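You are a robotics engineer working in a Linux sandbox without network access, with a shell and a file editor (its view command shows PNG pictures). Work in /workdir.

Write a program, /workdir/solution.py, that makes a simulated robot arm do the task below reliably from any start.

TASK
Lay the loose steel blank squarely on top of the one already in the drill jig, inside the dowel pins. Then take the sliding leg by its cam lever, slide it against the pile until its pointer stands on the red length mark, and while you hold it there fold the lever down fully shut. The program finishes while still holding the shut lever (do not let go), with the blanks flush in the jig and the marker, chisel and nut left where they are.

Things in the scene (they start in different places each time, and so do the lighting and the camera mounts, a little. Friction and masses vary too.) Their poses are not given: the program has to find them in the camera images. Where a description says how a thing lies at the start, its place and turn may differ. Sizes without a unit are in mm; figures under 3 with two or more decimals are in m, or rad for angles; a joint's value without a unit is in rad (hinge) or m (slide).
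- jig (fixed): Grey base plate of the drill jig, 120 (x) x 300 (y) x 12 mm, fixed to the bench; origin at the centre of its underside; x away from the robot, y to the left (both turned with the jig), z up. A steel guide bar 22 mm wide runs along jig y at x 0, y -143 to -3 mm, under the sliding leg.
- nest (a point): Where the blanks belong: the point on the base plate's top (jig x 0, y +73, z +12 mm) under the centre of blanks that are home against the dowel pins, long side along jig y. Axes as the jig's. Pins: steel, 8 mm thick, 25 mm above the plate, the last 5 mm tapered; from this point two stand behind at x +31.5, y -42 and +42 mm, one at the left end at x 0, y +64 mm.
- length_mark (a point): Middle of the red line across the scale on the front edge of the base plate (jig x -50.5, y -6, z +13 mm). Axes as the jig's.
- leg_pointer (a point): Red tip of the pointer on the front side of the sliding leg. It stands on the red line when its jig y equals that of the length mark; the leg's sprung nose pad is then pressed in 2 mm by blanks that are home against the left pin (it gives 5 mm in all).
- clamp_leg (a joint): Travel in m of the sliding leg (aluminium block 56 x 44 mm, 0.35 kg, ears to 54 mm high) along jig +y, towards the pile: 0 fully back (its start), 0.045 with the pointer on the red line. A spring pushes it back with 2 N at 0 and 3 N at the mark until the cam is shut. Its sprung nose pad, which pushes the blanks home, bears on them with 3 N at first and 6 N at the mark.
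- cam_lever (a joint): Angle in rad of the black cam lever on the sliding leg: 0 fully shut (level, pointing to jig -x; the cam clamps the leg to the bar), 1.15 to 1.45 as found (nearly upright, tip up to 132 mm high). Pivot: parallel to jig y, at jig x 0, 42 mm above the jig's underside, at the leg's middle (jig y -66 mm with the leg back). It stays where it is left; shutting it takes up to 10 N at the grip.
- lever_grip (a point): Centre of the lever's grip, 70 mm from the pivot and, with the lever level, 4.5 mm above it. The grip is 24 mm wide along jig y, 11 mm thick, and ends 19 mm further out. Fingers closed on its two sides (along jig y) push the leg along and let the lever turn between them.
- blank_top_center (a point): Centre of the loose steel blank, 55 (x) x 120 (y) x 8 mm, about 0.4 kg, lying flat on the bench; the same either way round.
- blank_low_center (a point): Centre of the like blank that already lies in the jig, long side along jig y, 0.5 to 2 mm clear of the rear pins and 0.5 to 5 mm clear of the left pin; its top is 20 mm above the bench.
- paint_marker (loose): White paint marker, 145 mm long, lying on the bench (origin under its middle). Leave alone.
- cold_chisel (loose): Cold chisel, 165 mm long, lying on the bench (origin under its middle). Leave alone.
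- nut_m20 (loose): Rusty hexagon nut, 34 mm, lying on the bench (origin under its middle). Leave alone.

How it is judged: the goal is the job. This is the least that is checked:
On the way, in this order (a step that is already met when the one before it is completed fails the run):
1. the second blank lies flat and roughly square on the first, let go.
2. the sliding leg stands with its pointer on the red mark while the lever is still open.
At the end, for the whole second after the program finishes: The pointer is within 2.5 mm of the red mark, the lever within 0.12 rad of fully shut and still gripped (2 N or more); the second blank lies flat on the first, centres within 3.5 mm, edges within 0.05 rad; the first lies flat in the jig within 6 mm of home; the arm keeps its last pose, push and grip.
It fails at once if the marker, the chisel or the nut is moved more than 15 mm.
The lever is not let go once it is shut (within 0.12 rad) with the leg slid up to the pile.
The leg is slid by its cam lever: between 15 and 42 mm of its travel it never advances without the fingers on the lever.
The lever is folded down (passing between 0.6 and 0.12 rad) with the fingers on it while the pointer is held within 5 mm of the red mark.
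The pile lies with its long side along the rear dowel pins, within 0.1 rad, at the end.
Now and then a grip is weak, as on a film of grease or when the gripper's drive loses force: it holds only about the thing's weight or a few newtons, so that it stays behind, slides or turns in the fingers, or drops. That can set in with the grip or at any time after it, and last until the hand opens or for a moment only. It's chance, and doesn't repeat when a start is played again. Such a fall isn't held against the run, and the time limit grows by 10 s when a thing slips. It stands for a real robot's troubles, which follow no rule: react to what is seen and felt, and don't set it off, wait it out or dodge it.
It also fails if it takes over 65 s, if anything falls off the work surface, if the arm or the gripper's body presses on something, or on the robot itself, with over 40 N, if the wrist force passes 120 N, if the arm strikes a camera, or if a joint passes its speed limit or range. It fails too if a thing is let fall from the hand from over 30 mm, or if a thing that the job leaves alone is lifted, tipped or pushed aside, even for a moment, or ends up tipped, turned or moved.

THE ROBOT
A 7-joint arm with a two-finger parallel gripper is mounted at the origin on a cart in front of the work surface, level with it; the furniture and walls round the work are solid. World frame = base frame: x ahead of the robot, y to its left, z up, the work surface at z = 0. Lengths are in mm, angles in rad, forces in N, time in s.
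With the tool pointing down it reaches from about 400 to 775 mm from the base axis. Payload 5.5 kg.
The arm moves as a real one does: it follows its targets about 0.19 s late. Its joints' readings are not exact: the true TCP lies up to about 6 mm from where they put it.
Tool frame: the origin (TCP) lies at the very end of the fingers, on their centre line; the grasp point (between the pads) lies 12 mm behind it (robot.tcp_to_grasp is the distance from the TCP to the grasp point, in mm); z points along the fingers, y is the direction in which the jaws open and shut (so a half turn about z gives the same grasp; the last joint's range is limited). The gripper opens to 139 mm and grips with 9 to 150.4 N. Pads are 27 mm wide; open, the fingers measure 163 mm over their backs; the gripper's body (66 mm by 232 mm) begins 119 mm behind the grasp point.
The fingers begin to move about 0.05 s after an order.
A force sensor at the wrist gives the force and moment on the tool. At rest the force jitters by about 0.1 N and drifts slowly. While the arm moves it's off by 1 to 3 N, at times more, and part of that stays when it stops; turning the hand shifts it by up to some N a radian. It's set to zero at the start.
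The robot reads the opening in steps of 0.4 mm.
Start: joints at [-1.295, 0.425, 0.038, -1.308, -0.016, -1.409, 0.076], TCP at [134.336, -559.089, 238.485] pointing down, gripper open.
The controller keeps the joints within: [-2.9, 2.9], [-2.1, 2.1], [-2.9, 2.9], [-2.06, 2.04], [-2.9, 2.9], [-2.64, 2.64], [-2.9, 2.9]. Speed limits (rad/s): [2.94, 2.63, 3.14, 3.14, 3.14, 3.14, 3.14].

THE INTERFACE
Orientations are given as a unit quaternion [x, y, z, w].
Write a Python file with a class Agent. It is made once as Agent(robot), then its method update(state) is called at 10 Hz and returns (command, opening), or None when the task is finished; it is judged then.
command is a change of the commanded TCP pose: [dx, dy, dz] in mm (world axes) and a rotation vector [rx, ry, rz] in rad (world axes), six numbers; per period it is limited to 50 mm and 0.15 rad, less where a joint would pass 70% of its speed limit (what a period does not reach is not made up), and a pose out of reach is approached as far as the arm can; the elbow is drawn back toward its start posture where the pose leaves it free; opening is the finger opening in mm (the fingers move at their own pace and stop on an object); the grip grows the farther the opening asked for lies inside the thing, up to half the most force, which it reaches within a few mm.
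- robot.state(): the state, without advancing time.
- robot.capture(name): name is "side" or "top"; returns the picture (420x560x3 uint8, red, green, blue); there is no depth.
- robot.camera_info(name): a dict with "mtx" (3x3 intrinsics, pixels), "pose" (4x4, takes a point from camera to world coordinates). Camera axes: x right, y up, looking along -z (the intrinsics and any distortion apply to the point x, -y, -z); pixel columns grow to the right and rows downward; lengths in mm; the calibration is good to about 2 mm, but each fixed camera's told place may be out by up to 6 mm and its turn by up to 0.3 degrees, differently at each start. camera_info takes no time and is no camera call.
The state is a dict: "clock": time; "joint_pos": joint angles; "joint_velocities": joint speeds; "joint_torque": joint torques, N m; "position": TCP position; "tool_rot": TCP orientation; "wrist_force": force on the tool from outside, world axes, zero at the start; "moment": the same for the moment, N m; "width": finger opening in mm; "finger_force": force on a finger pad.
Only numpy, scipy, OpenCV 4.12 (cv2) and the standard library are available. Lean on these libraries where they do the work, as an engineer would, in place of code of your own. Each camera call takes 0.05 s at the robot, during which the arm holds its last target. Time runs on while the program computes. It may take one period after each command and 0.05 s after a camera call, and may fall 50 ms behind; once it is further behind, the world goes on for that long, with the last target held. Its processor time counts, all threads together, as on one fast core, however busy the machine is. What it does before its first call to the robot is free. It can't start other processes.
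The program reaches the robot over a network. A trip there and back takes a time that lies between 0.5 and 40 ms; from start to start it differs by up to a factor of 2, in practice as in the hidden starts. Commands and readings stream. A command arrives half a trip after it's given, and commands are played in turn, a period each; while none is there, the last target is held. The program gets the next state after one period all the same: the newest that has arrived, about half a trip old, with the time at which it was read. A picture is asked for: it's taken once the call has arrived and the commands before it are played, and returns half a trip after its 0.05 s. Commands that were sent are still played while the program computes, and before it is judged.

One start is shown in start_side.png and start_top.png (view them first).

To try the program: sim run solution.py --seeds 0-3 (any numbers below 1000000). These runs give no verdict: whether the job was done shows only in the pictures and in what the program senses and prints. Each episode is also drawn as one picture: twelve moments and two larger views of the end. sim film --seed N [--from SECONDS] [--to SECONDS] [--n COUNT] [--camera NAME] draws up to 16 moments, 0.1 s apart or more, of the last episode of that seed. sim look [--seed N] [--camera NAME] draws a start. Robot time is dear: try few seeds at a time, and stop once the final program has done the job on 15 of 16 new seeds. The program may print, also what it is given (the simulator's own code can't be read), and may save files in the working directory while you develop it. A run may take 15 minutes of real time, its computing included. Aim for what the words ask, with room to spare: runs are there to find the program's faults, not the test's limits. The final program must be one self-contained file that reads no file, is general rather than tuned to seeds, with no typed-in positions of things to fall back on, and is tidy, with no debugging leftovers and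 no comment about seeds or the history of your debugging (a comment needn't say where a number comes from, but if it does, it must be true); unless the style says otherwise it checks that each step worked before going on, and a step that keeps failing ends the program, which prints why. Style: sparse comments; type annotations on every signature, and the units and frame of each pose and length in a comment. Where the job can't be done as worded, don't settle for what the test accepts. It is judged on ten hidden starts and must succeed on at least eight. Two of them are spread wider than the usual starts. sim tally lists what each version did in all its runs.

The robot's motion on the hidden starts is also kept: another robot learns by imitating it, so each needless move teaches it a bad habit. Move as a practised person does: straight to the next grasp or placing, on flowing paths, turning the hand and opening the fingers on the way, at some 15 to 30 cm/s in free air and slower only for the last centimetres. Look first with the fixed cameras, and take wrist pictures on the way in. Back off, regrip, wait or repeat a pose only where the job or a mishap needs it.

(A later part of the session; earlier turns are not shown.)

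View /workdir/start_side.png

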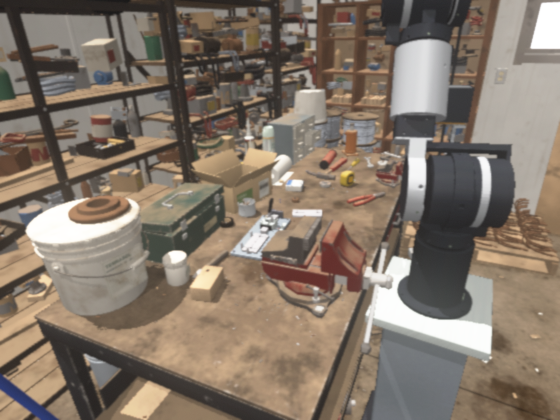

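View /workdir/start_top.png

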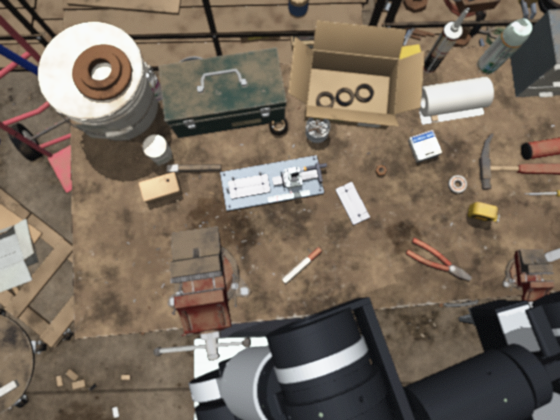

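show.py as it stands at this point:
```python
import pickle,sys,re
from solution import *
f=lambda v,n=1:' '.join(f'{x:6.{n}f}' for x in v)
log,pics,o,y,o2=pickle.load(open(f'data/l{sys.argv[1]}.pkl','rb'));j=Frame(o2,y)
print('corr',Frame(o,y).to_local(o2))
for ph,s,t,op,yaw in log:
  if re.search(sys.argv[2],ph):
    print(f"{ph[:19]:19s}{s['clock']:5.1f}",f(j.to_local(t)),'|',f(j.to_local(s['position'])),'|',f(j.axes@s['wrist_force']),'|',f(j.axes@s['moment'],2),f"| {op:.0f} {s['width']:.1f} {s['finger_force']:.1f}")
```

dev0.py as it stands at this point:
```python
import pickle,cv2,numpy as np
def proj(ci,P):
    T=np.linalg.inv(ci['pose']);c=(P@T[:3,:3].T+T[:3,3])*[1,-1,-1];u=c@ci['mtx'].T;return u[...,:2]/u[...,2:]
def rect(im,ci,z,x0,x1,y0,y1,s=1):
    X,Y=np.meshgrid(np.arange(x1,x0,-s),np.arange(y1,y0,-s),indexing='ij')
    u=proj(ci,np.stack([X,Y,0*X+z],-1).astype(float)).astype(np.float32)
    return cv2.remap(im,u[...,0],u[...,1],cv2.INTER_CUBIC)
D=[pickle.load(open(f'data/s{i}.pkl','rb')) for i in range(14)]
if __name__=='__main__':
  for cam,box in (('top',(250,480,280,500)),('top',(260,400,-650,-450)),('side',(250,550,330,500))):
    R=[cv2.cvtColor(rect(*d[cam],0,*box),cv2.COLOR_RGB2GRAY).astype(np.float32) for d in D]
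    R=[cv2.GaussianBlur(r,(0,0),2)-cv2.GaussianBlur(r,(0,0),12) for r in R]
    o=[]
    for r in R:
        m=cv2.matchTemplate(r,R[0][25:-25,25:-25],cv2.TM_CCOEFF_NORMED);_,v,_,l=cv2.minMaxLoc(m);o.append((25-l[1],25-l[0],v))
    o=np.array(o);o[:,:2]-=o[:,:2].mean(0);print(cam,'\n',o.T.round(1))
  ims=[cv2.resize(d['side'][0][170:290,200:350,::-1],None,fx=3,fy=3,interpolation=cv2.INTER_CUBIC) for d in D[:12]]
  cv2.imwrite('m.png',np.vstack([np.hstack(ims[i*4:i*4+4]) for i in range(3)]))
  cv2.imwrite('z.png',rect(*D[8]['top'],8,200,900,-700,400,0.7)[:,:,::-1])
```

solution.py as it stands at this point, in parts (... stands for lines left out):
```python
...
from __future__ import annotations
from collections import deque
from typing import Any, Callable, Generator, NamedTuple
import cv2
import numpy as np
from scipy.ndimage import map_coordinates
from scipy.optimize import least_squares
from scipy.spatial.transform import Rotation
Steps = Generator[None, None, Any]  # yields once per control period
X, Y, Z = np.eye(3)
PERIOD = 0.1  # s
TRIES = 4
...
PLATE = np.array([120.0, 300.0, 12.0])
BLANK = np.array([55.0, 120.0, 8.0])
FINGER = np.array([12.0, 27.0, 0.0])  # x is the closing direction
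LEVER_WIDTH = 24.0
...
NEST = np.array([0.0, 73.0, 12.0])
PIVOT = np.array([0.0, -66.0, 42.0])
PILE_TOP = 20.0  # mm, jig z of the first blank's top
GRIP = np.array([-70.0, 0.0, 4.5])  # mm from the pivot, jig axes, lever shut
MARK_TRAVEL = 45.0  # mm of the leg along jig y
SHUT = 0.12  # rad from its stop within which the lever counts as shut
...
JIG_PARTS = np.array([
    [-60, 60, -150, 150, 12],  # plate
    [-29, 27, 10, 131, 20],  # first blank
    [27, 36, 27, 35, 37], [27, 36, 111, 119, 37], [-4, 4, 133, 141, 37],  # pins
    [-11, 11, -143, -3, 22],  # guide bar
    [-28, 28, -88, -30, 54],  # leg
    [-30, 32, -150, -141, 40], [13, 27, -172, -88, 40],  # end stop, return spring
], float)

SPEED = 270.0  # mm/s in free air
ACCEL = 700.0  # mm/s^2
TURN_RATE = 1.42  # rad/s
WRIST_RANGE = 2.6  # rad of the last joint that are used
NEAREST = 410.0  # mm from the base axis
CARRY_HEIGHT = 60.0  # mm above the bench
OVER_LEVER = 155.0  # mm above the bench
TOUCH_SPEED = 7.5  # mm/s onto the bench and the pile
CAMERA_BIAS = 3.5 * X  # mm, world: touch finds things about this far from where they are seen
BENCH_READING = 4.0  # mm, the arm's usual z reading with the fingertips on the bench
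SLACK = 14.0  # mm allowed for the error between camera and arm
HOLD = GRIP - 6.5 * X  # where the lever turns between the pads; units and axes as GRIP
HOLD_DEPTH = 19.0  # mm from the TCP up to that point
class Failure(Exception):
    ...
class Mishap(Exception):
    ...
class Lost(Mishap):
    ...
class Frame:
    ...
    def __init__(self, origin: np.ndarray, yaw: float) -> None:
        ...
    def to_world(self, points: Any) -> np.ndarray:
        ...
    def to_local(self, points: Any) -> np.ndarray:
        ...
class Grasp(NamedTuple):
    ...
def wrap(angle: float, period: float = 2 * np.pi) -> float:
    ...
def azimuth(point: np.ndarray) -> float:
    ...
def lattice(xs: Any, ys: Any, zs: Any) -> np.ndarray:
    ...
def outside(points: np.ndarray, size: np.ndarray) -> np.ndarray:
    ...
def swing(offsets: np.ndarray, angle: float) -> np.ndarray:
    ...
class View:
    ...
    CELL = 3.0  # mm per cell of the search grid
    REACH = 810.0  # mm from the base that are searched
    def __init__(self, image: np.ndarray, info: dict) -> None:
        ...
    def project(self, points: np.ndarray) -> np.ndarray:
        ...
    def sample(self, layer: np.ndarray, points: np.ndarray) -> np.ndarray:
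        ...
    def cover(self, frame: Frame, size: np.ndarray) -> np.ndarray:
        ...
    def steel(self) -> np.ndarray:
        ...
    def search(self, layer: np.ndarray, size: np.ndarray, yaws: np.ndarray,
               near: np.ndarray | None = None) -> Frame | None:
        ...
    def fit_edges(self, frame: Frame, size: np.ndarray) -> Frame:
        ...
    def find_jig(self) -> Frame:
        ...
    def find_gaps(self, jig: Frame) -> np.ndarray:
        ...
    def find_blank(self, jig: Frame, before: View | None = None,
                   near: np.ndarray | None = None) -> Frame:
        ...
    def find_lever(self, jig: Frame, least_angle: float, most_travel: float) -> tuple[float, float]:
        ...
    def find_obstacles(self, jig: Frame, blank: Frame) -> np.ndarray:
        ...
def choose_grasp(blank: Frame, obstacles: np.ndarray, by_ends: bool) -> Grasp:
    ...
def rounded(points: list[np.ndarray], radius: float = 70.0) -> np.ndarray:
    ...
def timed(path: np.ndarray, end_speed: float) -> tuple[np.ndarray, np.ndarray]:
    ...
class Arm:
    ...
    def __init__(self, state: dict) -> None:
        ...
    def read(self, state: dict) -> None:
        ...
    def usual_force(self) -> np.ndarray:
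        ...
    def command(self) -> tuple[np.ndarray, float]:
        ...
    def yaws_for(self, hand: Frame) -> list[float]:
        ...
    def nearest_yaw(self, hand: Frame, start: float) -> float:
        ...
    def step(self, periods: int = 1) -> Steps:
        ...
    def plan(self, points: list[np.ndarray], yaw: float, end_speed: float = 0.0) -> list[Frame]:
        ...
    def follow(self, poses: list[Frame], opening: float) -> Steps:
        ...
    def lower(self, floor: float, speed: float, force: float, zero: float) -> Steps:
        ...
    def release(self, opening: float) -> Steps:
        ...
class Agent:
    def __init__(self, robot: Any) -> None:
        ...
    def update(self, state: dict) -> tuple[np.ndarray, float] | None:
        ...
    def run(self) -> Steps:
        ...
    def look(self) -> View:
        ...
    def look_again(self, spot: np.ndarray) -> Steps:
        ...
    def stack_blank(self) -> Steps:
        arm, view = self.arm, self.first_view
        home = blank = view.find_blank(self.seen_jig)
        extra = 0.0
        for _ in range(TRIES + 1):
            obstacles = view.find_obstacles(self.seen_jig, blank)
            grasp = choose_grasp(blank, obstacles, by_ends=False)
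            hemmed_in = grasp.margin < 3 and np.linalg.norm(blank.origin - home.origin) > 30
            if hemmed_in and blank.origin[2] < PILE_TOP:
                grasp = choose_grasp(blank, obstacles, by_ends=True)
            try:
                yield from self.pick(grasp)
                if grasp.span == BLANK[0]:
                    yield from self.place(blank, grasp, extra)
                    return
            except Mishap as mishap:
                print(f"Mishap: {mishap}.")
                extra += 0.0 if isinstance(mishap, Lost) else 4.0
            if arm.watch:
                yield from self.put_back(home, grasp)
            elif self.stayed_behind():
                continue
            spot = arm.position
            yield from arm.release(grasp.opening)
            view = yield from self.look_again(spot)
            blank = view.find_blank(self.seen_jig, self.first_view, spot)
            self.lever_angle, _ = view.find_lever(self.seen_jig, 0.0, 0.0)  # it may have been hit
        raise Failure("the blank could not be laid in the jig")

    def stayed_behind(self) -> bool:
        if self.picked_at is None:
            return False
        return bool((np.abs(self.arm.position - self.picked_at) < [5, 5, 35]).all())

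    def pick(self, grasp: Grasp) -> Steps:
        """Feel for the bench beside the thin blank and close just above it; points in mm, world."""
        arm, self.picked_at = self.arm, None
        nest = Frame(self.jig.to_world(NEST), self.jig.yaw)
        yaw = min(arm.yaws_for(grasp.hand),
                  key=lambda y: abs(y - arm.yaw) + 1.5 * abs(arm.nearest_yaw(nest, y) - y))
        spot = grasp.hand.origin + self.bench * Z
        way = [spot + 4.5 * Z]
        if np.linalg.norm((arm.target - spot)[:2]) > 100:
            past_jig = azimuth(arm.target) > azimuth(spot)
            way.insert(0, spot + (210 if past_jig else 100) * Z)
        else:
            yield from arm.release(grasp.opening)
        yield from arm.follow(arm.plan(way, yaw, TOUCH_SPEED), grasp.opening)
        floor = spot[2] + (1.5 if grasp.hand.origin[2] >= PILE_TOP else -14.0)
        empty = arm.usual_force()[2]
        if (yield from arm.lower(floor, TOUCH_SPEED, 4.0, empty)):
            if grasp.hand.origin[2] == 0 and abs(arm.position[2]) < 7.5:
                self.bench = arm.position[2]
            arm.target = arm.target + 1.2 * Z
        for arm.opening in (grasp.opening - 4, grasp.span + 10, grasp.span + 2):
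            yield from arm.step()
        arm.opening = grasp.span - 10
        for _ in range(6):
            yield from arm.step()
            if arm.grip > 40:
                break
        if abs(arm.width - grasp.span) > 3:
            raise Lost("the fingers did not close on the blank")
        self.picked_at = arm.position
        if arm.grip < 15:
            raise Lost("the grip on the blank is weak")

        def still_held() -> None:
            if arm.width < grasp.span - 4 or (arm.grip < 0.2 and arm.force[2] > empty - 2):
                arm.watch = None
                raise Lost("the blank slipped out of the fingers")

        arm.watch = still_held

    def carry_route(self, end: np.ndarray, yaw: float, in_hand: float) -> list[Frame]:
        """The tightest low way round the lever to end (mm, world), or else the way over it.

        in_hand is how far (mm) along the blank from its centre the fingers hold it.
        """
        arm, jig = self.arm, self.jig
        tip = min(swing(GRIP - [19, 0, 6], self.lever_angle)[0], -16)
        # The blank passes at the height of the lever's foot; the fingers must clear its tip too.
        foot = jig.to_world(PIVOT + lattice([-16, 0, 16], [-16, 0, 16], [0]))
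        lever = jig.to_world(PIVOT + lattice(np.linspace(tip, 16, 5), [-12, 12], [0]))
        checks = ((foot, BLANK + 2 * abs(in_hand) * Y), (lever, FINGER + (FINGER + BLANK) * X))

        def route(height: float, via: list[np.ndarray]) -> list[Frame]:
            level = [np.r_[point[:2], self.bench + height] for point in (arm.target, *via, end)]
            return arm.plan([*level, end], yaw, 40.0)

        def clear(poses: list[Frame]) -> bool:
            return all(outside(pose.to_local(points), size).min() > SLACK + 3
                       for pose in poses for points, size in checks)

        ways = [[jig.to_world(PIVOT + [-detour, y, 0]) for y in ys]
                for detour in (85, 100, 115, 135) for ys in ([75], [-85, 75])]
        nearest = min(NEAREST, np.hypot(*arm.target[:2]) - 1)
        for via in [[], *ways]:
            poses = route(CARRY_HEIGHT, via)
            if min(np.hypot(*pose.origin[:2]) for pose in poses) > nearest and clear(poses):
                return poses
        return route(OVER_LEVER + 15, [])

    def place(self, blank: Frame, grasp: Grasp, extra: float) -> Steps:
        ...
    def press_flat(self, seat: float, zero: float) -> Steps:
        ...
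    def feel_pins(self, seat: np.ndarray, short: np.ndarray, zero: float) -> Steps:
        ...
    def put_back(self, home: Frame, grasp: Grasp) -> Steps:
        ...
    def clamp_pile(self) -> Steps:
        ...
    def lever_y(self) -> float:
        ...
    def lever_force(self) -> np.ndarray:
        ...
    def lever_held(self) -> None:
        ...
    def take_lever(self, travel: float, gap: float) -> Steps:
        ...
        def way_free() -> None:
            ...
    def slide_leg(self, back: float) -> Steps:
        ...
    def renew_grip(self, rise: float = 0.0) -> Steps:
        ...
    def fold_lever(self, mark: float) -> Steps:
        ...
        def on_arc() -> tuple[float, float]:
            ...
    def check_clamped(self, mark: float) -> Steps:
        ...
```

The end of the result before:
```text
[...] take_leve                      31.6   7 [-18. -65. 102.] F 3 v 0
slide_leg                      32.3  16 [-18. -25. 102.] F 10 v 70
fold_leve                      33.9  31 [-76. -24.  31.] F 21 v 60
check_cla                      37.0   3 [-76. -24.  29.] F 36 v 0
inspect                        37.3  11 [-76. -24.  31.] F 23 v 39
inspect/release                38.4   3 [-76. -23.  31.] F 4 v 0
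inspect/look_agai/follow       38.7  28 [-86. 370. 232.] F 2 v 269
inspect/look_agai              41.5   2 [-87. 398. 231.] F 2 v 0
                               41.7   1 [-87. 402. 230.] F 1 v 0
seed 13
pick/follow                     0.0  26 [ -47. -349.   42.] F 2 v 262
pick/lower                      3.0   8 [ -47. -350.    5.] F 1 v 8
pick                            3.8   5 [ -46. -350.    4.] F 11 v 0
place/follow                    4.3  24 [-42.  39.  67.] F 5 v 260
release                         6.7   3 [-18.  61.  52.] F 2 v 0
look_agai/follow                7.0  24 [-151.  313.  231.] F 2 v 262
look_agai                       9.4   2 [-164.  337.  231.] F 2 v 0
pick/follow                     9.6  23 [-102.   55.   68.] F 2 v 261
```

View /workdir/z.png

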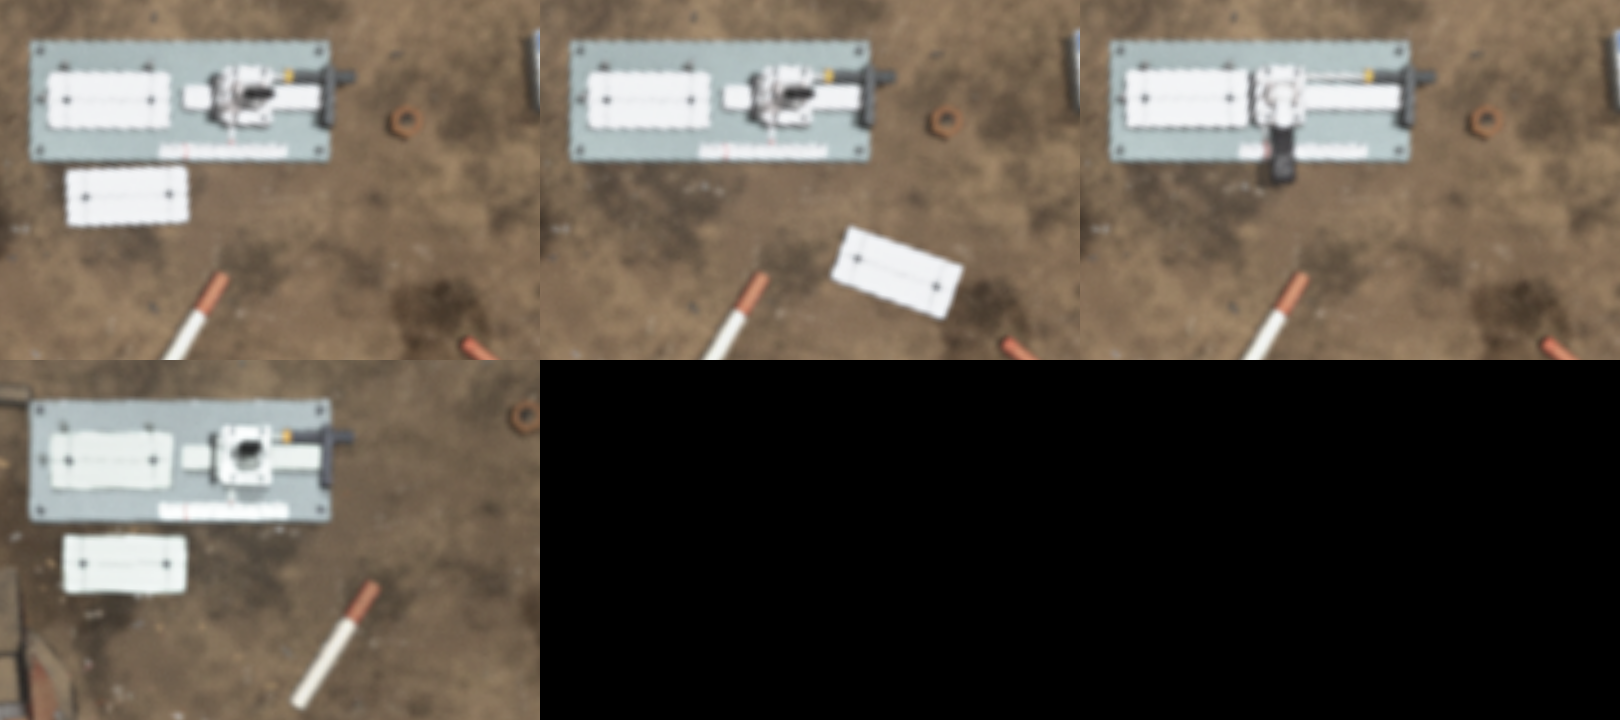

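```bash
cd /workdir; python3 show.py 13 'pick' | tail -4 | cut -c1-140; sim film --seed 13 --from 11.9 --to 12.3 --n 4 --camera side; python3 - <<'E'
import pickle
from solution import *
log,pics,o,y,o2=pickle.load(open('data/l13.pkl','rb'));j=Frame(o,y);v0,v=View(*pics[0]),View(*pics[1])
b=v.find_blank(j,v0,j.to_world([-40,40,0]));g=choose_grasp(b,v.find_obstacles(j,b),False);print(j.to_local(b.origin),b.yaw-y,j.to_local(g.hand.origin),g[1:])
E
```

```text
pick/follow         11.7 -102.9   55.8   64.2 | -101.9   55.4  141.8 |    0.3   -1.1    0.2 |  -0.02  -0.02   0.01 | 139 138.7 0.0
pick/follow         11.8 -102.9   55.8   40.6 | -101.4   54.8  118.1 |    0.2    0.2    0.6 |   0.02  -0.02   0.02 | 139 138.7 0.0
pick/follow         11.9 -102.9   55.8   23.5 | -101.3   54.7   92.8 |    1.0   -0.3   -0.1 |   0.02  -0.03   0.02 | 139 138.7 0.0
pick/follow         12.0 -102.9   55.8   13.1 | -101.6   54.7   67.6 |    0.6   -0.6   -1.4 |   0.02   0.00   0.03 | 139 138.7 0.0
picture: /workdir/pics/part_0_13.png
[-102.94264952   55.81378523    0.        ] -0.002706972694826712 [-102.94264952   55.81378523    0.        ] (np.float64(83.0), np.float64(55.0), np.float64(-1.5850815887402092))
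```

View /workdir/pics/part_0_13.png

```bash
cd /workdir; cat > dev4.py <<'E'
from solution import *
from dev0 import D
d=D[0];t,s=View(*d['top']),View(*d['side'])
a=cv2.resize(d['top'][0][220:340,160:270,::-1],None,fx=8,fy=8,interpolation=cv2.INTER_CUBIC)
cv2.imwrite('z.png',a)
# side-view pixels of the fixed jaw's two top ends, and where they would fall from above at several heights
for px in ((210+102.5,180+32),(210+86.5,180+53),(210+72.5,180+51)):
  for z in (100,120,140,160):
    p=least_squares(lambda q:s.project(np.r_[q,z])-px,[400,100]).x;u=t.project(np.r_[p,z]);print(px,z,p.round(),u.round())
    cv2.putText(a,f'.{z}',((u-[160,220])*8).astype(int),0,.5,(0,255,0))
cv2.imwrite('z.png',a)
E
python3 dev4.py
```

View /workdir/z.png

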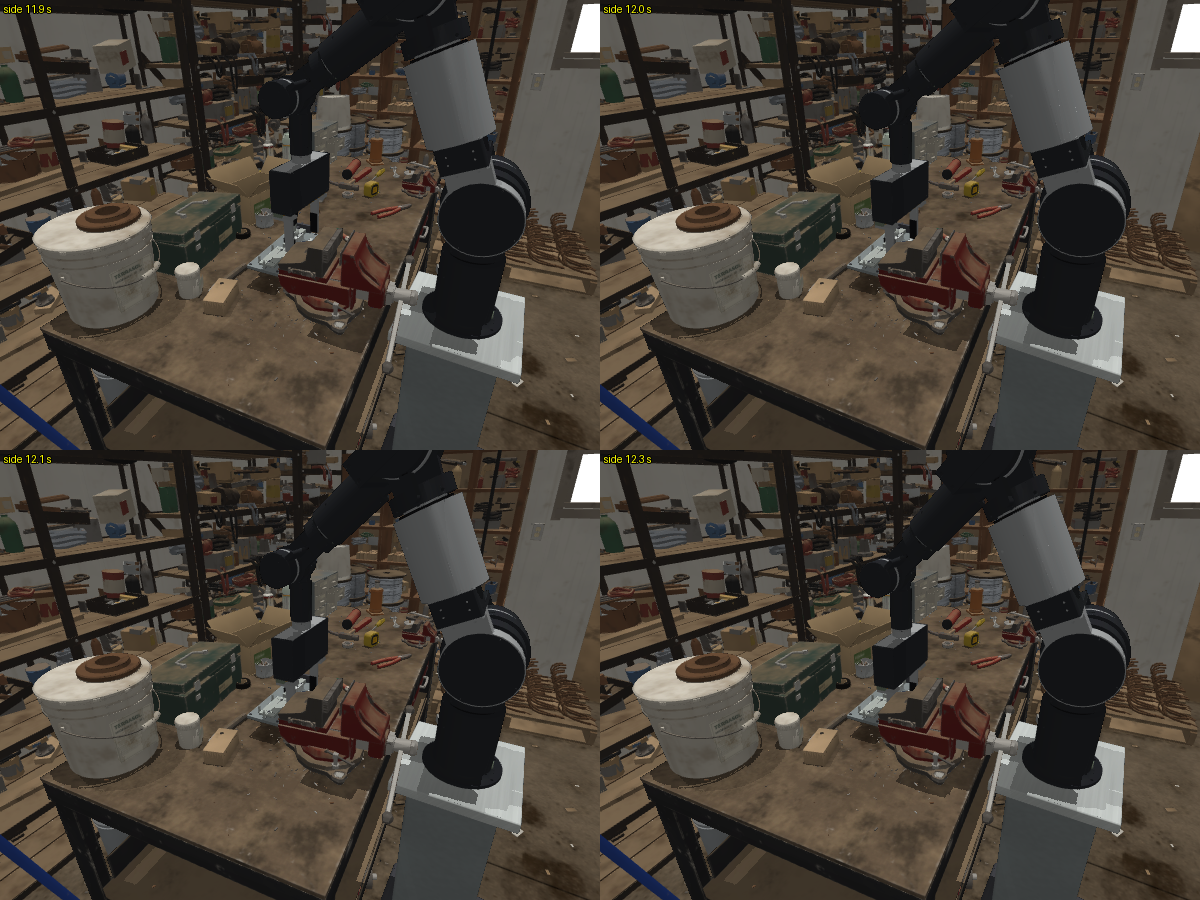

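```text
(312.5, 212) 100 [ 412. -121.] [296. 252.]
(312.5, 212) 120 [396. -84.] [283. 258.]
(312.5, 212) 140 [379. -47.] [269. 263.]
(312.5, 212) 160 [363.  -9.] [255. 269.]
(296.5, 233) 100 [396.  38.] [239. 258.]
(296.5, 233) 120 [380.  70.] [226. 263.]
(296.5, 233) 140 [364. 102.] [213. 269.]
(296.5, 233) 160 [348. 133.] [200. 275.]
(282.5, 231) 100 [441.  47.] [236. 242.]
(282.5, 231) 120 [424.  78.] [224. 247.]
(282.5, 231) 140 [407. 110.] [211. 253.]
(282.5, 231) 160 [389. 141.] [198. 259.]
```

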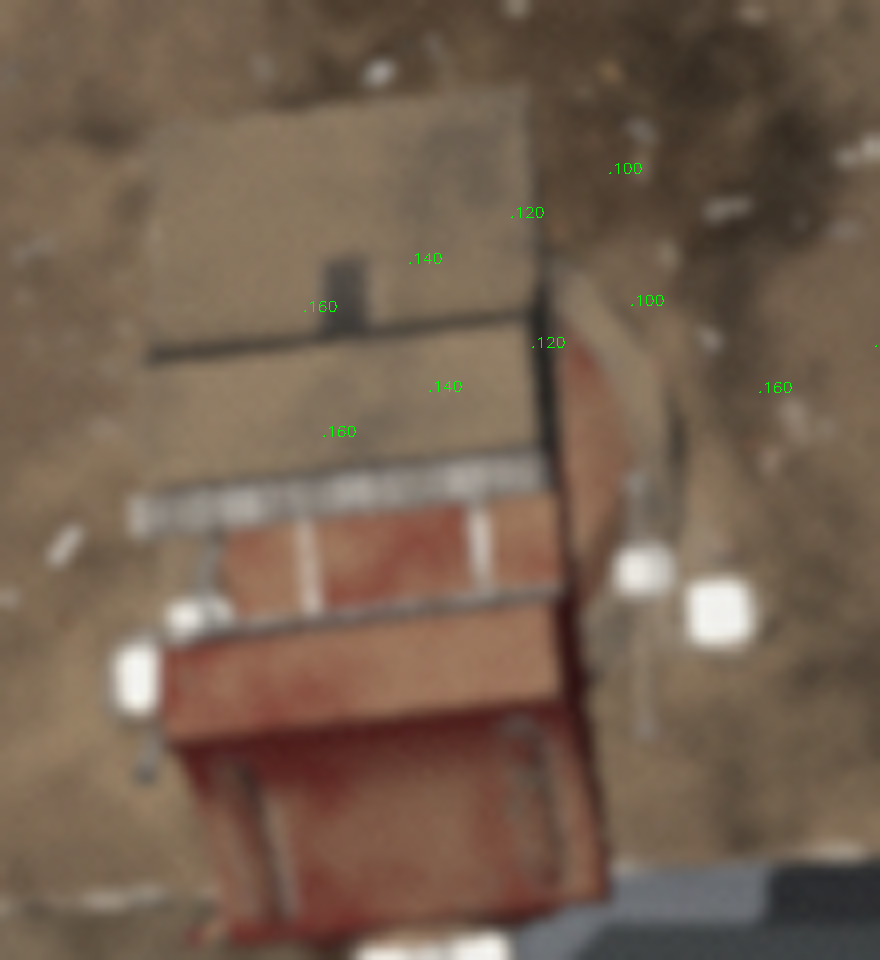

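```bash
cd /workdir; python3 - <<'E'
from solution import *
from dev0 import D
d=D[0];t,s=View(*d['top']),View(*d['side'])
for n,ps,pt,pr in(('anvil',(256,245.5),(178.5,236),(225.5,230.5)),('jaw',(282,230.5),(178,265),(225.5,259.5)),('red',(314,236),(180,301),(228,295))):
    r=least_squares(lambda q:np.r_[s.project(q)-ps,t.project(q)-pt],[400,150,150]);z=r.x[2]
    print(n,r.x.round(),r.fun.round(1),least_squares(lambda q:t.project(np.r_[q,z])-pr,[400,100]).x.round())
E
```

```text
anvil [450. 199. 128.] [-1.7 -0.3  0.7  1.5] [469.  73.]
jaw [370. 185. 189.] [-1.  -0.1  0.4  0.9] [386.  65.]
red [279. 176. 190.] [-1.  -0.1  0.4  0.9] [296.  56.]
```

```bash
cd /workdir; python3 - <<'E'
s=open('solution.py').read()
def R(a,b):
    global s
    assert s.count(a)==1,(a,s.count(a)); s=s.replace(a,b)
R("CARRY_HEIGHT = 60.0  # mm above the bench","CARRY_HEIGHT = 80.0  # mm above the bench; the gripper's body then passes over the vise")
R("self.lever_angle)[0], -16)","self.lever_angle)[0], -22)")
R("lattice([-16, 0, 16], [-16, 0, 16], [0])","lattice([-22, 0, 16], [-14, 0, 14], [0])")
R("yield from self.pick(grasp)","yield from self.pick(grasp, wary=strayed or grasp.margin < 11)")
R("""            hemmed_in = grasp.margin < 3 and np.linalg.norm(blank.origin - home.origin) > 30
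            if hemmed_in and blank.origin[2] < PILE_TOP:
""","""            strayed = np.linalg.norm(blank.origin - home.origin) > 30
            if strayed and grasp.margin < 3 and blank.origin[2] < PILE_TOP:
                # No room at its sides: take it by the ends and move it into the open first.
""")
R("def pick(self, grasp: Grasp)","def pick(self, grasp: Grasp, wary: bool)")
R("way = [spot + 4.5 * Z]","way = [spot + (20.0 if wary else 4.5) * Z]")
open('solution.py','w').write(s)
E
awk 'length>100{print FNR}' solution.py; sed -n '385,$p' solution.py; sim run solution.py --seeds 100-103 | grep -v -e printed -e drawn | sed 's/peaks.*limit)//'
```

```text
        self.renewals = 0
        self.job = self.run()

    def update(self, state: dict) -> tuple[np.ndarray, float] | None:
        self.arm.read(state)
        try:
            next(self.job)
        except StopIteration:
            return None
        except Failure as failure:
            print(f"Stopped: {failure}.")
            return None
        return self.arm.command()

    def run(self) -> Steps:
        self.first_view = view = self.look()
        self.seen_jig = view.find_jig()  # where the camera puts it
        self.jig = self.seen_jig  # where the arm finds it, corrected by touch
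        self.gaps = view.find_gaps(self.jig)
        self.lever_angle, _ = view.find_lever(self.jig, 1.05, 0.0)
        yield from self.stack_blank()
        yield from self.clamp_pile()

    def look(self) -> View:
        return View(self.robot.capture("top"), self.robot.camera_info("top"))

    def look_again(self, spot: np.ndarray) -> Steps:
        """Swing the arm aside and return a new view of the lever and of spot (mm, world)."""
        arm = self.arm
        bearing = max(azimuth(spot), azimuth(self.jig.to_world(PIVOT))) + 0.6
        aside = Frame(np.zeros(3), bearing).to_world([500, 0, 230])
        yaw = arm.yaw + bearing - azimuth(arm.target)
        yield from arm.follow(arm.plan([np.r_[arm.target[:2], 230], aside], yaw), arm.opening)
        yield from arm.step(2)
        return self.look()

    # The blank

    def stack_blank(self) -> Steps:
        arm, view = self.arm, self.first_view
        home = blank = view.find_blank(self.seen_jig)
        extra = 0.0
        for _ in range(TRIES + 1):
            obstacles = view.find_obstacles(self.seen_jig, blank)
            grasp = choose_grasp(blank, obstacles, by_ends=False)
            strayed = np.linalg.norm(blank.origin - home.origin) > 30
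            if strayed and grasp.margin < 3 and blank.origin[2] < PILE_TOP:
                # No room at its sides: take it by the ends and move it into the open first.
                grasp = choose_grasp(blank, obstacles, by_ends=True)
            try:
                yield from self.pick(grasp, wary=strayed or grasp.margin < 11)
                if grasp.span == BLANK[0]:
                    yield from self.place(blank, grasp, extra)
                    return
            except Mishap as mishap:
                print(f"Mishap: {mishap}.")
                extra += 0.0 if isinstance(mishap, Lost) else 4.0
            if arm.watch:
                yield from self.put_back(home, grasp)
            elif self.stayed_behind():
                continue
            spot = arm.position
            yield from arm.release(grasp.opening)
            view = yield from self.look_again(spot)
            blank = view.find_blank(self.seen_jig, self.first_view, spot)
            self.lever_angle, _ = view.find_lever(self.seen_jig, 0.0, 0.0)  # it may have been hit
        raise Failure("the blank could not be laid in the jig")

    def stayed_behind(self) -> bool:
        if self.picked_at is None:
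            return False
        return bool((np.abs(self.arm.position - self.picked_at) < [5, 5, 35]).all())

    def pick(self, grasp: Grasp, wary: bool) -> Steps:
        """Feel for the bench beside the thin blank and close just above it; points in mm, world."""
        arm, self.picked_at = self.arm, None
        nest = Frame(self.jig.to_world(NEST), self.jig.yaw)
        yaw = min(arm.yaws_for(grasp.hand),
                  key=lambda y: abs(y - arm.yaw) + 1.5 * abs(arm.nearest_yaw(nest, y) - y))
        spot = grasp.hand.origin + self.bench * Z
        way = [spot + (20.0 if wary else 4.5) * Z]
        if np.linalg.norm((arm.target - spot)[:2]) > 100:
            past_jig = azimuth(arm.target) > azimuth(spot)
            way.insert(0, spot + (210 if past_jig else 100) * Z)
        else:
            yield from arm.release(grasp.opening)
        yield from arm.follow(arm.plan(way, yaw, TOUCH_SPEED), grasp.opening)
        floor = spot[2] + (1.5 if grasp.hand.origin[2] >= PILE_TOP else -14.0)
        empty = arm.usual_force()[2]
        if (yield from arm.lower(floor, TOUCH_SPEED, 4.0, empty)):
            if grasp.hand.origin[2] == 0 and abs(arm.position[2]) < 7.5:
                self.bench = arm.position[2]
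            arm.target = arm.target + 1.2 * Z
        for arm.opening in (grasp.opening - 4, grasp.span + 10, grasp.span + 2):
            yield from arm.step()
        arm.opening = grasp.span - 10
        for _ in range(6):
            yield from arm.step()
            if arm.grip > 40:
                break
        if abs(arm.width - grasp.span) > 3:
            raise Lost("the fingers did not close on the blank")
        self.picked_at = arm.position
        if arm.grip < 15:
            raise Lost("the grip on the blank is weak")

        def still_held() -> None:
            if arm.width < grasp.span - 4 or (arm.grip < 0.2 and arm.force[2] > empty - 2):
                arm.watch = None
                raise Lost("the blank slipped out of the fingers")

        arm.watch = still_held

    def carry_route(self, end: np.ndarray, yaw: float, in_hand: float) -> list[Frame]:
        """The tightest low way round the lever to end (mm, world), or else the way over it.

        in_hand is how far (mm) along the blank from its centre the fingers hold it.
        """
        arm, jig = self.arm, self.jig
        tip = min(swing(GRIP - [19, 0, 6], self.lever_angle)[0], -22)
        # The blank passes at the height of the lever's foot; the fingers must clear its tip too.
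        foot = jig.to_world(PIVOT + lattice([-22, 0, 16], [-14, 0, 14], [0]))
        lever = jig.to_world(PIVOT + lattice(np.linspace(tip, 16, 5), [-12, 12], [0]))
        checks = ((foot, BLANK + 2 * abs(in_hand) * Y), (lever, FINGER + (FINGER + BLANK) * X))

        def route(height: float, via: list[np.ndarray]) -> list[Frame]:
            level = [np.r_[point[:2], self.bench + height] for point in (arm.target, *via, end)]
            return arm.plan([*level, end], yaw, 40.0)

        def clear(poses: list[Frame]) -> bool:
            return all(outside(pose.to_local(points), size).min() > SLACK + 3
                       for pose in poses for points, size in checks)

        ways = [[jig.to_world(PIVOT + [-detour, y, 0]) for y in ys]
                for detour in (85, 100, 115, 135) for ys in ([75], [-85, 75])]
        nearest = min(NEAREST, np.hypot(*arm.target[:2]) - 1)
        for via in [[], *ways]:
            poses = route(CARRY_HEIGHT, via)
            if min(np.hypot(*pose.origin[:2]) for pose in poses) > nearest and clear(poses):
                return poses
        return route(OVER_LEVER + 15, [])

    def place(self, blank: Frame, grasp: Grasp, extra: float) -> Steps:
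        """Come down clear of the pins (by extra mm more than usual), feel for them and let go."""
        arm, jig = self.arm, self.jig
        yaw = arm.nearest_yaw(Frame(jig.to_world(NEST), jig.yaw), arm.yaw)
        turn = yaw - arm.yaw
        in_hand = Frame(blank.origin, jig.yaw - turn).to_local(grasp.hand.origin)[1]  # mm
        # TCP with the blank home on the pile: mm, jig frame.
        seat = np.array([0.0, NEST[1] + in_hand, self.bench + PILE_TOP])
        # Along the blank the camera's error cancels, except as far as the blank is turned.
        short_y = 8.0 + extra + SLACK * abs(np.sin(turn / 2))
        short = np.array([max(SLACK + extra, short_y - in_hand), short_y])
        above = jig.to_world(seat + np.r_[-short, 19.0])
        yield from arm.follow(self.carry_route(above, yaw, in_hand), arm.opening)
        zero = arm.usual_force()[2]
        if (yield from arm.lower(seat[2] + 5.5, 40.0, 5.0, zero)):
            yield from self.press_flat(seat[2], zero)
        corner = yield from self.feel_pins(seat, short, zero)

        arm.target = jig.to_world(np.r_[corner - self.gaps, arm.target[2]])
        landed = yield from arm.lower(seat[2] - 7, TOUCH_SPEED, 4.5, zero)
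        if landed and arm.position[2] > seat[2] + 3:
            yield from arm.lower(seat[2], TOUCH_SPEED, 20.0, zero)
        height = arm.position[2] - seat[2]
        if not landed or height > 8:
            raise Mishap("the blank does not lie on the pile")
        yield from arm.release(BLANK[0] + 9)
        off = jig.to_local(arm.position)[:2] - (corner - self.gaps)
        print(f"Blank laid {off[0]:+.1f}, {off[1]:+.1f} mm from the first.")
        self.jig = Frame(jig.to_world([corner[0], 0, self.bench + min(height, 1.0)]), jig.yaw)

    def press_flat(self, seat: float, zero: float) -> Steps:
        """Level a blank that has shifted in the fingers on the pile (TCP at world z seat, mm)."""
        arm = self.arm
        yield from arm.lower(seat, 15.0, 22.0, zero)
        yield from arm.step(2)
        if arm.position[2] > seat + 7.5:
            raise Mishap("the blank is caught above the pile")
        arm.target = np.r_[arm.target[:2], arm.position[2] + 4.5]
        yield from arm.step(4)

    def feel_pins(self, seat: np.ndarray, short: np.ndarray, zero: float) -> Steps:
        """Move slantwise into the pins; returns the TCP's x and y at the contacts.

        The TCP starts short of seat; all in mm, jig frame. zero is the free upward force (N).
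        """
        arm, jig = self.arm, self.jig
        corner = np.full(2, np.nan)
        free = [arm.force]
        while np.isnan(corner).any():
            push = (jig.axes @ (np.median(free[-6:], axis=0) - arm.force))[:2]
            if np.isnan(corner).all() and arm.force[2] - zero > 5 + np.abs(push).max():
                yield from self.press_flat(seat[2], zero)
                push = np.zeros(2)
            if np.abs(push).max() < 1.5 or len(free) < 3:
                free.append(arm.force)
            here, aim = jig.to_local(arm.position), jig.to_local(arm.target)
            for axis in np.flatnonzero(np.isnan(corner)):
                # Rubbing along one side's pins must not pass for meeting the other's.
                if len(free) > 2 and push[axis] > 3.0 + 0.6 * max(push[1 - axis], 0):
                    corner[axis] = here[axis] - 0.2
                    aim[axis] = corner[axis] - self.gaps[axis]
                elif aim[axis] > seat[axis] + short[axis] + 9:
                    arm.watch = None
                    yield from arm.lower(seat[2], TOUCH_SPEED, 6.0, zero)
                    raise Mishap("the pins were not felt")
                else:
                    aim[axis] += 15.0 * PERIOD
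            arm.target = jig.to_world(aim)
            yield from arm.step()
        return corner

    def put_back(self, home: Frame, grasp: Grasp) -> Steps:
        """Lay the blank flat on the free patch of bench that it came from."""
        arm = self.arm
        hand = Frame(home.origin, home.yaw + (grasp.span == BLANK[1]) * np.pi / 2)
        high = OVER_LEVER + 30
        way = [np.r_[arm.target[:2], high], home.origin + high * Z, home.origin + 20 * Z]
        try:
            yield from arm.follow(arm.plan(way, arm.nearest_yaw(hand, arm.yaw), 15.0), arm.opening)
            yield from arm.lower(self.bench + 3, 15.0, 20.0, arm.usual_force()[2])
            yield from arm.step(2)
        except Lost as mishap:
            print(f"Mishap: {mishap}.")

    # The lever

    def clamp_pile(self) -> Steps:
        arm, travel = self.arm, 0.0
        for attempt in range(TRIES):
            self.renewals = 0
            try:
                back = yield from self.take_lever(travel, SLACK + 3 + 3 * attempt)
                mark = yield from self.slide_leg(back)
                yield from self.fold_lever(mark)
                yield from self.check_clamped(mark)
                return
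            except Mishap as mishap:
                print(f"Mishap: {mishap}.")
            yield from arm.release(LEVER_WIDTH + 2 * SLACK)
            view = yield from self.look_again(self.jig.to_world(PIVOT))
            self.lever_angle, travel = view.find_lever(self.seen_jig, 0.0, MARK_TRAVEL)
            travel = travel if travel > 5 else 0.0  # the spring takes a free leg right back
        raise Failure("the leg could not be clamped at the mark")

    def lever_y(self) -> float:
        """Jig y (mm) of the lever, which the spring holds against the trailing finger."""
        return self.jig.to_local(self.arm.position)[1] - (self.arm.width - LEVER_WIDTH) / 2

    def lever_force(self) -> np.ndarray:
        """Force of the lever on the hand, jig axes."""
        return self.jig.axes @ (self.arm.force - self.free_force)

    def lever_held(self) -> None:
        if self.arm.width < LEVER_WIDTH - 1.2 and self.arm.grip < 1:
            raise Lost("the lever slipped out of the fingers")

    def take_lever(self, travel: float, gap: float) -> Steps:
        """Close on the lever from gap mm a side, with the leg at travel mm.

        Returns the jig y (mm) that the lever has with the leg fully back, as felt.
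        """
        arm, jig = self.arm, self.jig
        grip = PIVOT + swing(HOLD, self.lever_angle) + [0, travel + 2, -HOLD_DEPTH]
        hand = Frame(jig.to_world(grip), jig.yaw + np.pi / 2)
        high = self.bench + OVER_LEVER + 5
        way = [np.r_[hand.origin[:2], high], hand.origin]
        if arm.target[2] < high:
            way.insert(0, np.r_[arm.target[:2], high])
        else:
            way[0][2] = arm.target[2]
        poses = arm.plan(way, arm.nearest_yaw(hand, arm.yaw))
        zero = arm.force[2]

        def way_free() -> None:
            if arm.force[2] - zero > 15:
                arm.target = arm.position + 3 * Z
                raise Mishap("a finger came down on the lever")

        arm.watch = way_free
        yield from arm.follow(poses, LEVER_WIDTH + 2 * gap)
        free, found, width = [], None, arm.width
        for _ in range(14):
            arm.opening = max(arm.opening - 6, LEVER_WIDTH - 2)
            yield from arm.step()
            if not free or (found is None and arm.grip < 0.4):
                free.append(arm.force)
                self.free_force, width = np.mean(free[-3:], axis=0), arm.width
                continue
            side = self.lever_force()[1]
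            if found is None:
                reach = max((width + arm.width) / 2 - LEVER_WIDTH, 0) / 2
                found = jig.to_local(arm.position)[1] + np.sign(side) * reach
                arm.watch = None
            if side > 3:  # give way rather than force the leg into its back stop
                arm.target = arm.target + max(found - jig.to_local(arm.target)[1], 0) * jig.axes[1]
            if arm.width < LEVER_WIDTH + 0.5:
                arm.watch = self.lever_held
                return found - travel
        raise Lost("the fingers did not close on the lever")

    def slide_leg(self, back: float) -> Steps:
        """Push from jig y back (mm) until the nose pad bears 6 N; returns that jig y (mm)."""
        arm, jig = self.arm, self.jig
        drag, marks, speed = [], [], 0.0
        for _ in range(60):
            ahead = jig.to_local(arm.target)[1] - back
            speed = min(speed + 25, np.interp(ahead, [26, 40], [70, 11]))
            arm.target = arm.target + speed * PERIOD * jig.axes[1]
            yield from arm.step()
            travel = self.lever_y() - back
            beyond_spring = -self.lever_force()[1] - (2 + travel / MARK_TRAVEL)
            if 8 < travel < 35:
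                drag.append(beyond_spring)
            pad = beyond_spring - (np.clip(np.median(drag), -1, 2) if drag else 0.5)
            marks = marks + [self.lever_y() + (6 - pad) / 1.45] if pad > 4 else []  # 1.45 N/mm
            if arm.width > LEVER_WIDTH + 2:
                yield from self.renew_grip()
            elif len(marks) > 1 and pad > 5.3:
                mark = float(np.mean(marks[-3:]))
                if abs(mark - back - MARK_TRAVEL) > 6:
                    raise Mishap(f"the leg is blocked after {travel:.0f} mm")
                arm.target = arm.target - 1.5 * jig.axes[1]  # the arm's lag, not yet moved
                print(f"Leg at the mark after {mark - back:.1f} mm.")
                return mark
            elif travel > MARK_TRAVEL + 8:
                break
        raise Mishap("the leg did not meet the pile")

    def renew_grip(self, rise: float = 0.0) -> Steps:
        """Open a little and close rise mm higher; the trailing finger holds the leg meanwhile."""
        arm = self.arm
        self.renewals += 1
        if self.renewals > 2:
            raise Mishap("the grip on the lever stays weak")
        print("Renewing a weak grip on the lever.")
        yield from arm.release(min(max(arm.width, LEVER_WIDTH) + 7, 135))
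        arm.target = arm.target + rise * Z
        yield from arm.step(4 if rise else 1)
        while arm.opening > LEVER_WIDTH - 2:
            arm.opening = max(arm.opening - 6, LEVER_WIDTH - 2)
            yield from arm.step()
        arm.watch = self.lever_held
        yield from arm.step(2)

    def fold_lever(self, mark: float) -> Steps:
        """Swing the lever down to its stop while keeping it at jig y mark (mm)."""
        arm, jig = self.arm, self.jig
        centre = PIVOT - HOLD_DEPTH * Z  # of the TCP's arc: mm, jig frame

        def on_arc() -> tuple[float, float]:
            """The hand's distance (mm) from the centre, and the lever angle it stands for."""
            x, _, z = jig.to_local(arm.position) - centre
            return float(np.hypot(x, z)), float(np.arctan2(z, -x) - np.arctan2(HOLD[2], -HOLD[0]))

        y = jig.to_local(arm.target)[1]
        while True:
            radius, start = on_arc()
            aim = angle = firm = start
            rate, weak, loads, keep_hold = 0.0, 0, [], False
            while angle > -0.13 and (weak < 2 or keep_hold):
                rate = min(rate + 0.25, np.interp(aim, [0.02, 0.32], [0.12, 0.75]))  # rad/s
                aim -= rate * PERIOD
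                radius += np.clip(0.04 * self.lever_force() @ swing(-X, angle), -1, 1)
                y += np.clip(0.2 * (mark - self.lever_y()), -1, 1)
                point = centre + swing(HOLD * radius / np.linalg.norm(HOLD), aim)
                arm.target = jig.to_world([point[0], y, point[2]])
                yield from arm.step()
                _, angle = on_arc()
                load = self.lever_force() @ swing(Z, angle)
                stop_load = max(np.median(loads[-10:] or [0]), 11) + (9 if angle < 0.06 else 25)
                if angle < 0.25 and load > stop_load:
                    arm.target = np.r_[arm.target[:2], arm.position[2] - 1.0]
                    return
                if load > 55 or angle - aim > 0.5:
                    raise Mishap("the lever is blocked")
                loads.append(load)
                # A sound grip resists the lever's turning between the pads.
                weak = weak + 1 if load < 5.5 and start - angle > 0.05 else 0
                firm = firm if weak else angle
                keep_hold |= weak >= 2 and firm < SHUT  # a shut lever must not be let go
            if keep_hold:
                raise Failure("the grip slipped with the lever all but shut; its stop was not felt")
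            arm.target = arm.target + swing(Z, angle) @ jig.axes * (angle - aim) * radius
            yield from arm.step(2)
            yield from self.renew_grip(5.0 * np.cos(angle) if weak >= 2 else 16.0)

    def check_clamped(self, mark: float) -> Steps:
        """Make sure that the lever is still gripped, at jig y mark (mm)."""
        arm = self.arm
        arm.watch = None
        yield from arm.step(3)
        off = self.lever_y() - mark
        if abs(off) > 2 or arm.grip < 2:
            raise Failure(f"the lever is shut {off:+.1f} mm from the mark, grip {arm.grip:.0f} N")
        height = self.jig.to_local(arm.position)[2] + HOLD_DEPTH - PIVOT[2] - HOLD[2]  # mm
        print(f"Lever on its stop ({height:+.1f} mm from level), pressed with "
              f"{self.lever_force()[2]:.0f} N, {off:+.1f} mm from the mark, grip {arm.grip:.0f} N.")
seed 100: ran (18.88 s, 0.29 s of it while the program computed)
  : {'wrist_N': 35.18, 'joint_speed': 0.52}
    Blank laid +0.9, -0.1 mm from the first.
    Leg at the mark after 45.7 mm.
    Lever on its stop (-1.9 mm from level), pressed with 27 N, -0.4 mm from the mark, grip 68 N.
seed 101: ran (19.17 s, 0.28 s of it while the program computed)
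  : {'wrist_N': 39.76, 'joint_speed': 0.54}
    Blank laid -0.1, -0.4 mm from the first.
    Leg at the mark after 46.0 mm.
    Lever on its stop (-2.5 mm from level), pressed with 31 N, -0.1 mm from the mark, grip 67 N.
seed 102: ran (18.87 s, 0.29 s of it while the program computed)
  : {'wrist_N': 33.45, 'joint_speed': 0.55}
    Blank laid +0.0, -0.4 mm from the first.
    Leg at the mark after 47.2 mm.
    Lever on its stop (-3.3 mm from level), pressed with 29 N, -0.1 mm from the mark, grip 64 N.
seed 103: ran (18.26 s, 0.28 s of it while the program computed)
  : {'wrist_N': 41.36, 'joint_speed': 0.51}
    Blank laid +0.7, -0.4 mm from the first.
    Leg at the mark after 45.6 mm.
    Lever on its stop (-0.4 mm from level), pressed with 29 N, -0.4 mm from the mark, grip 71 N.
4 run
```

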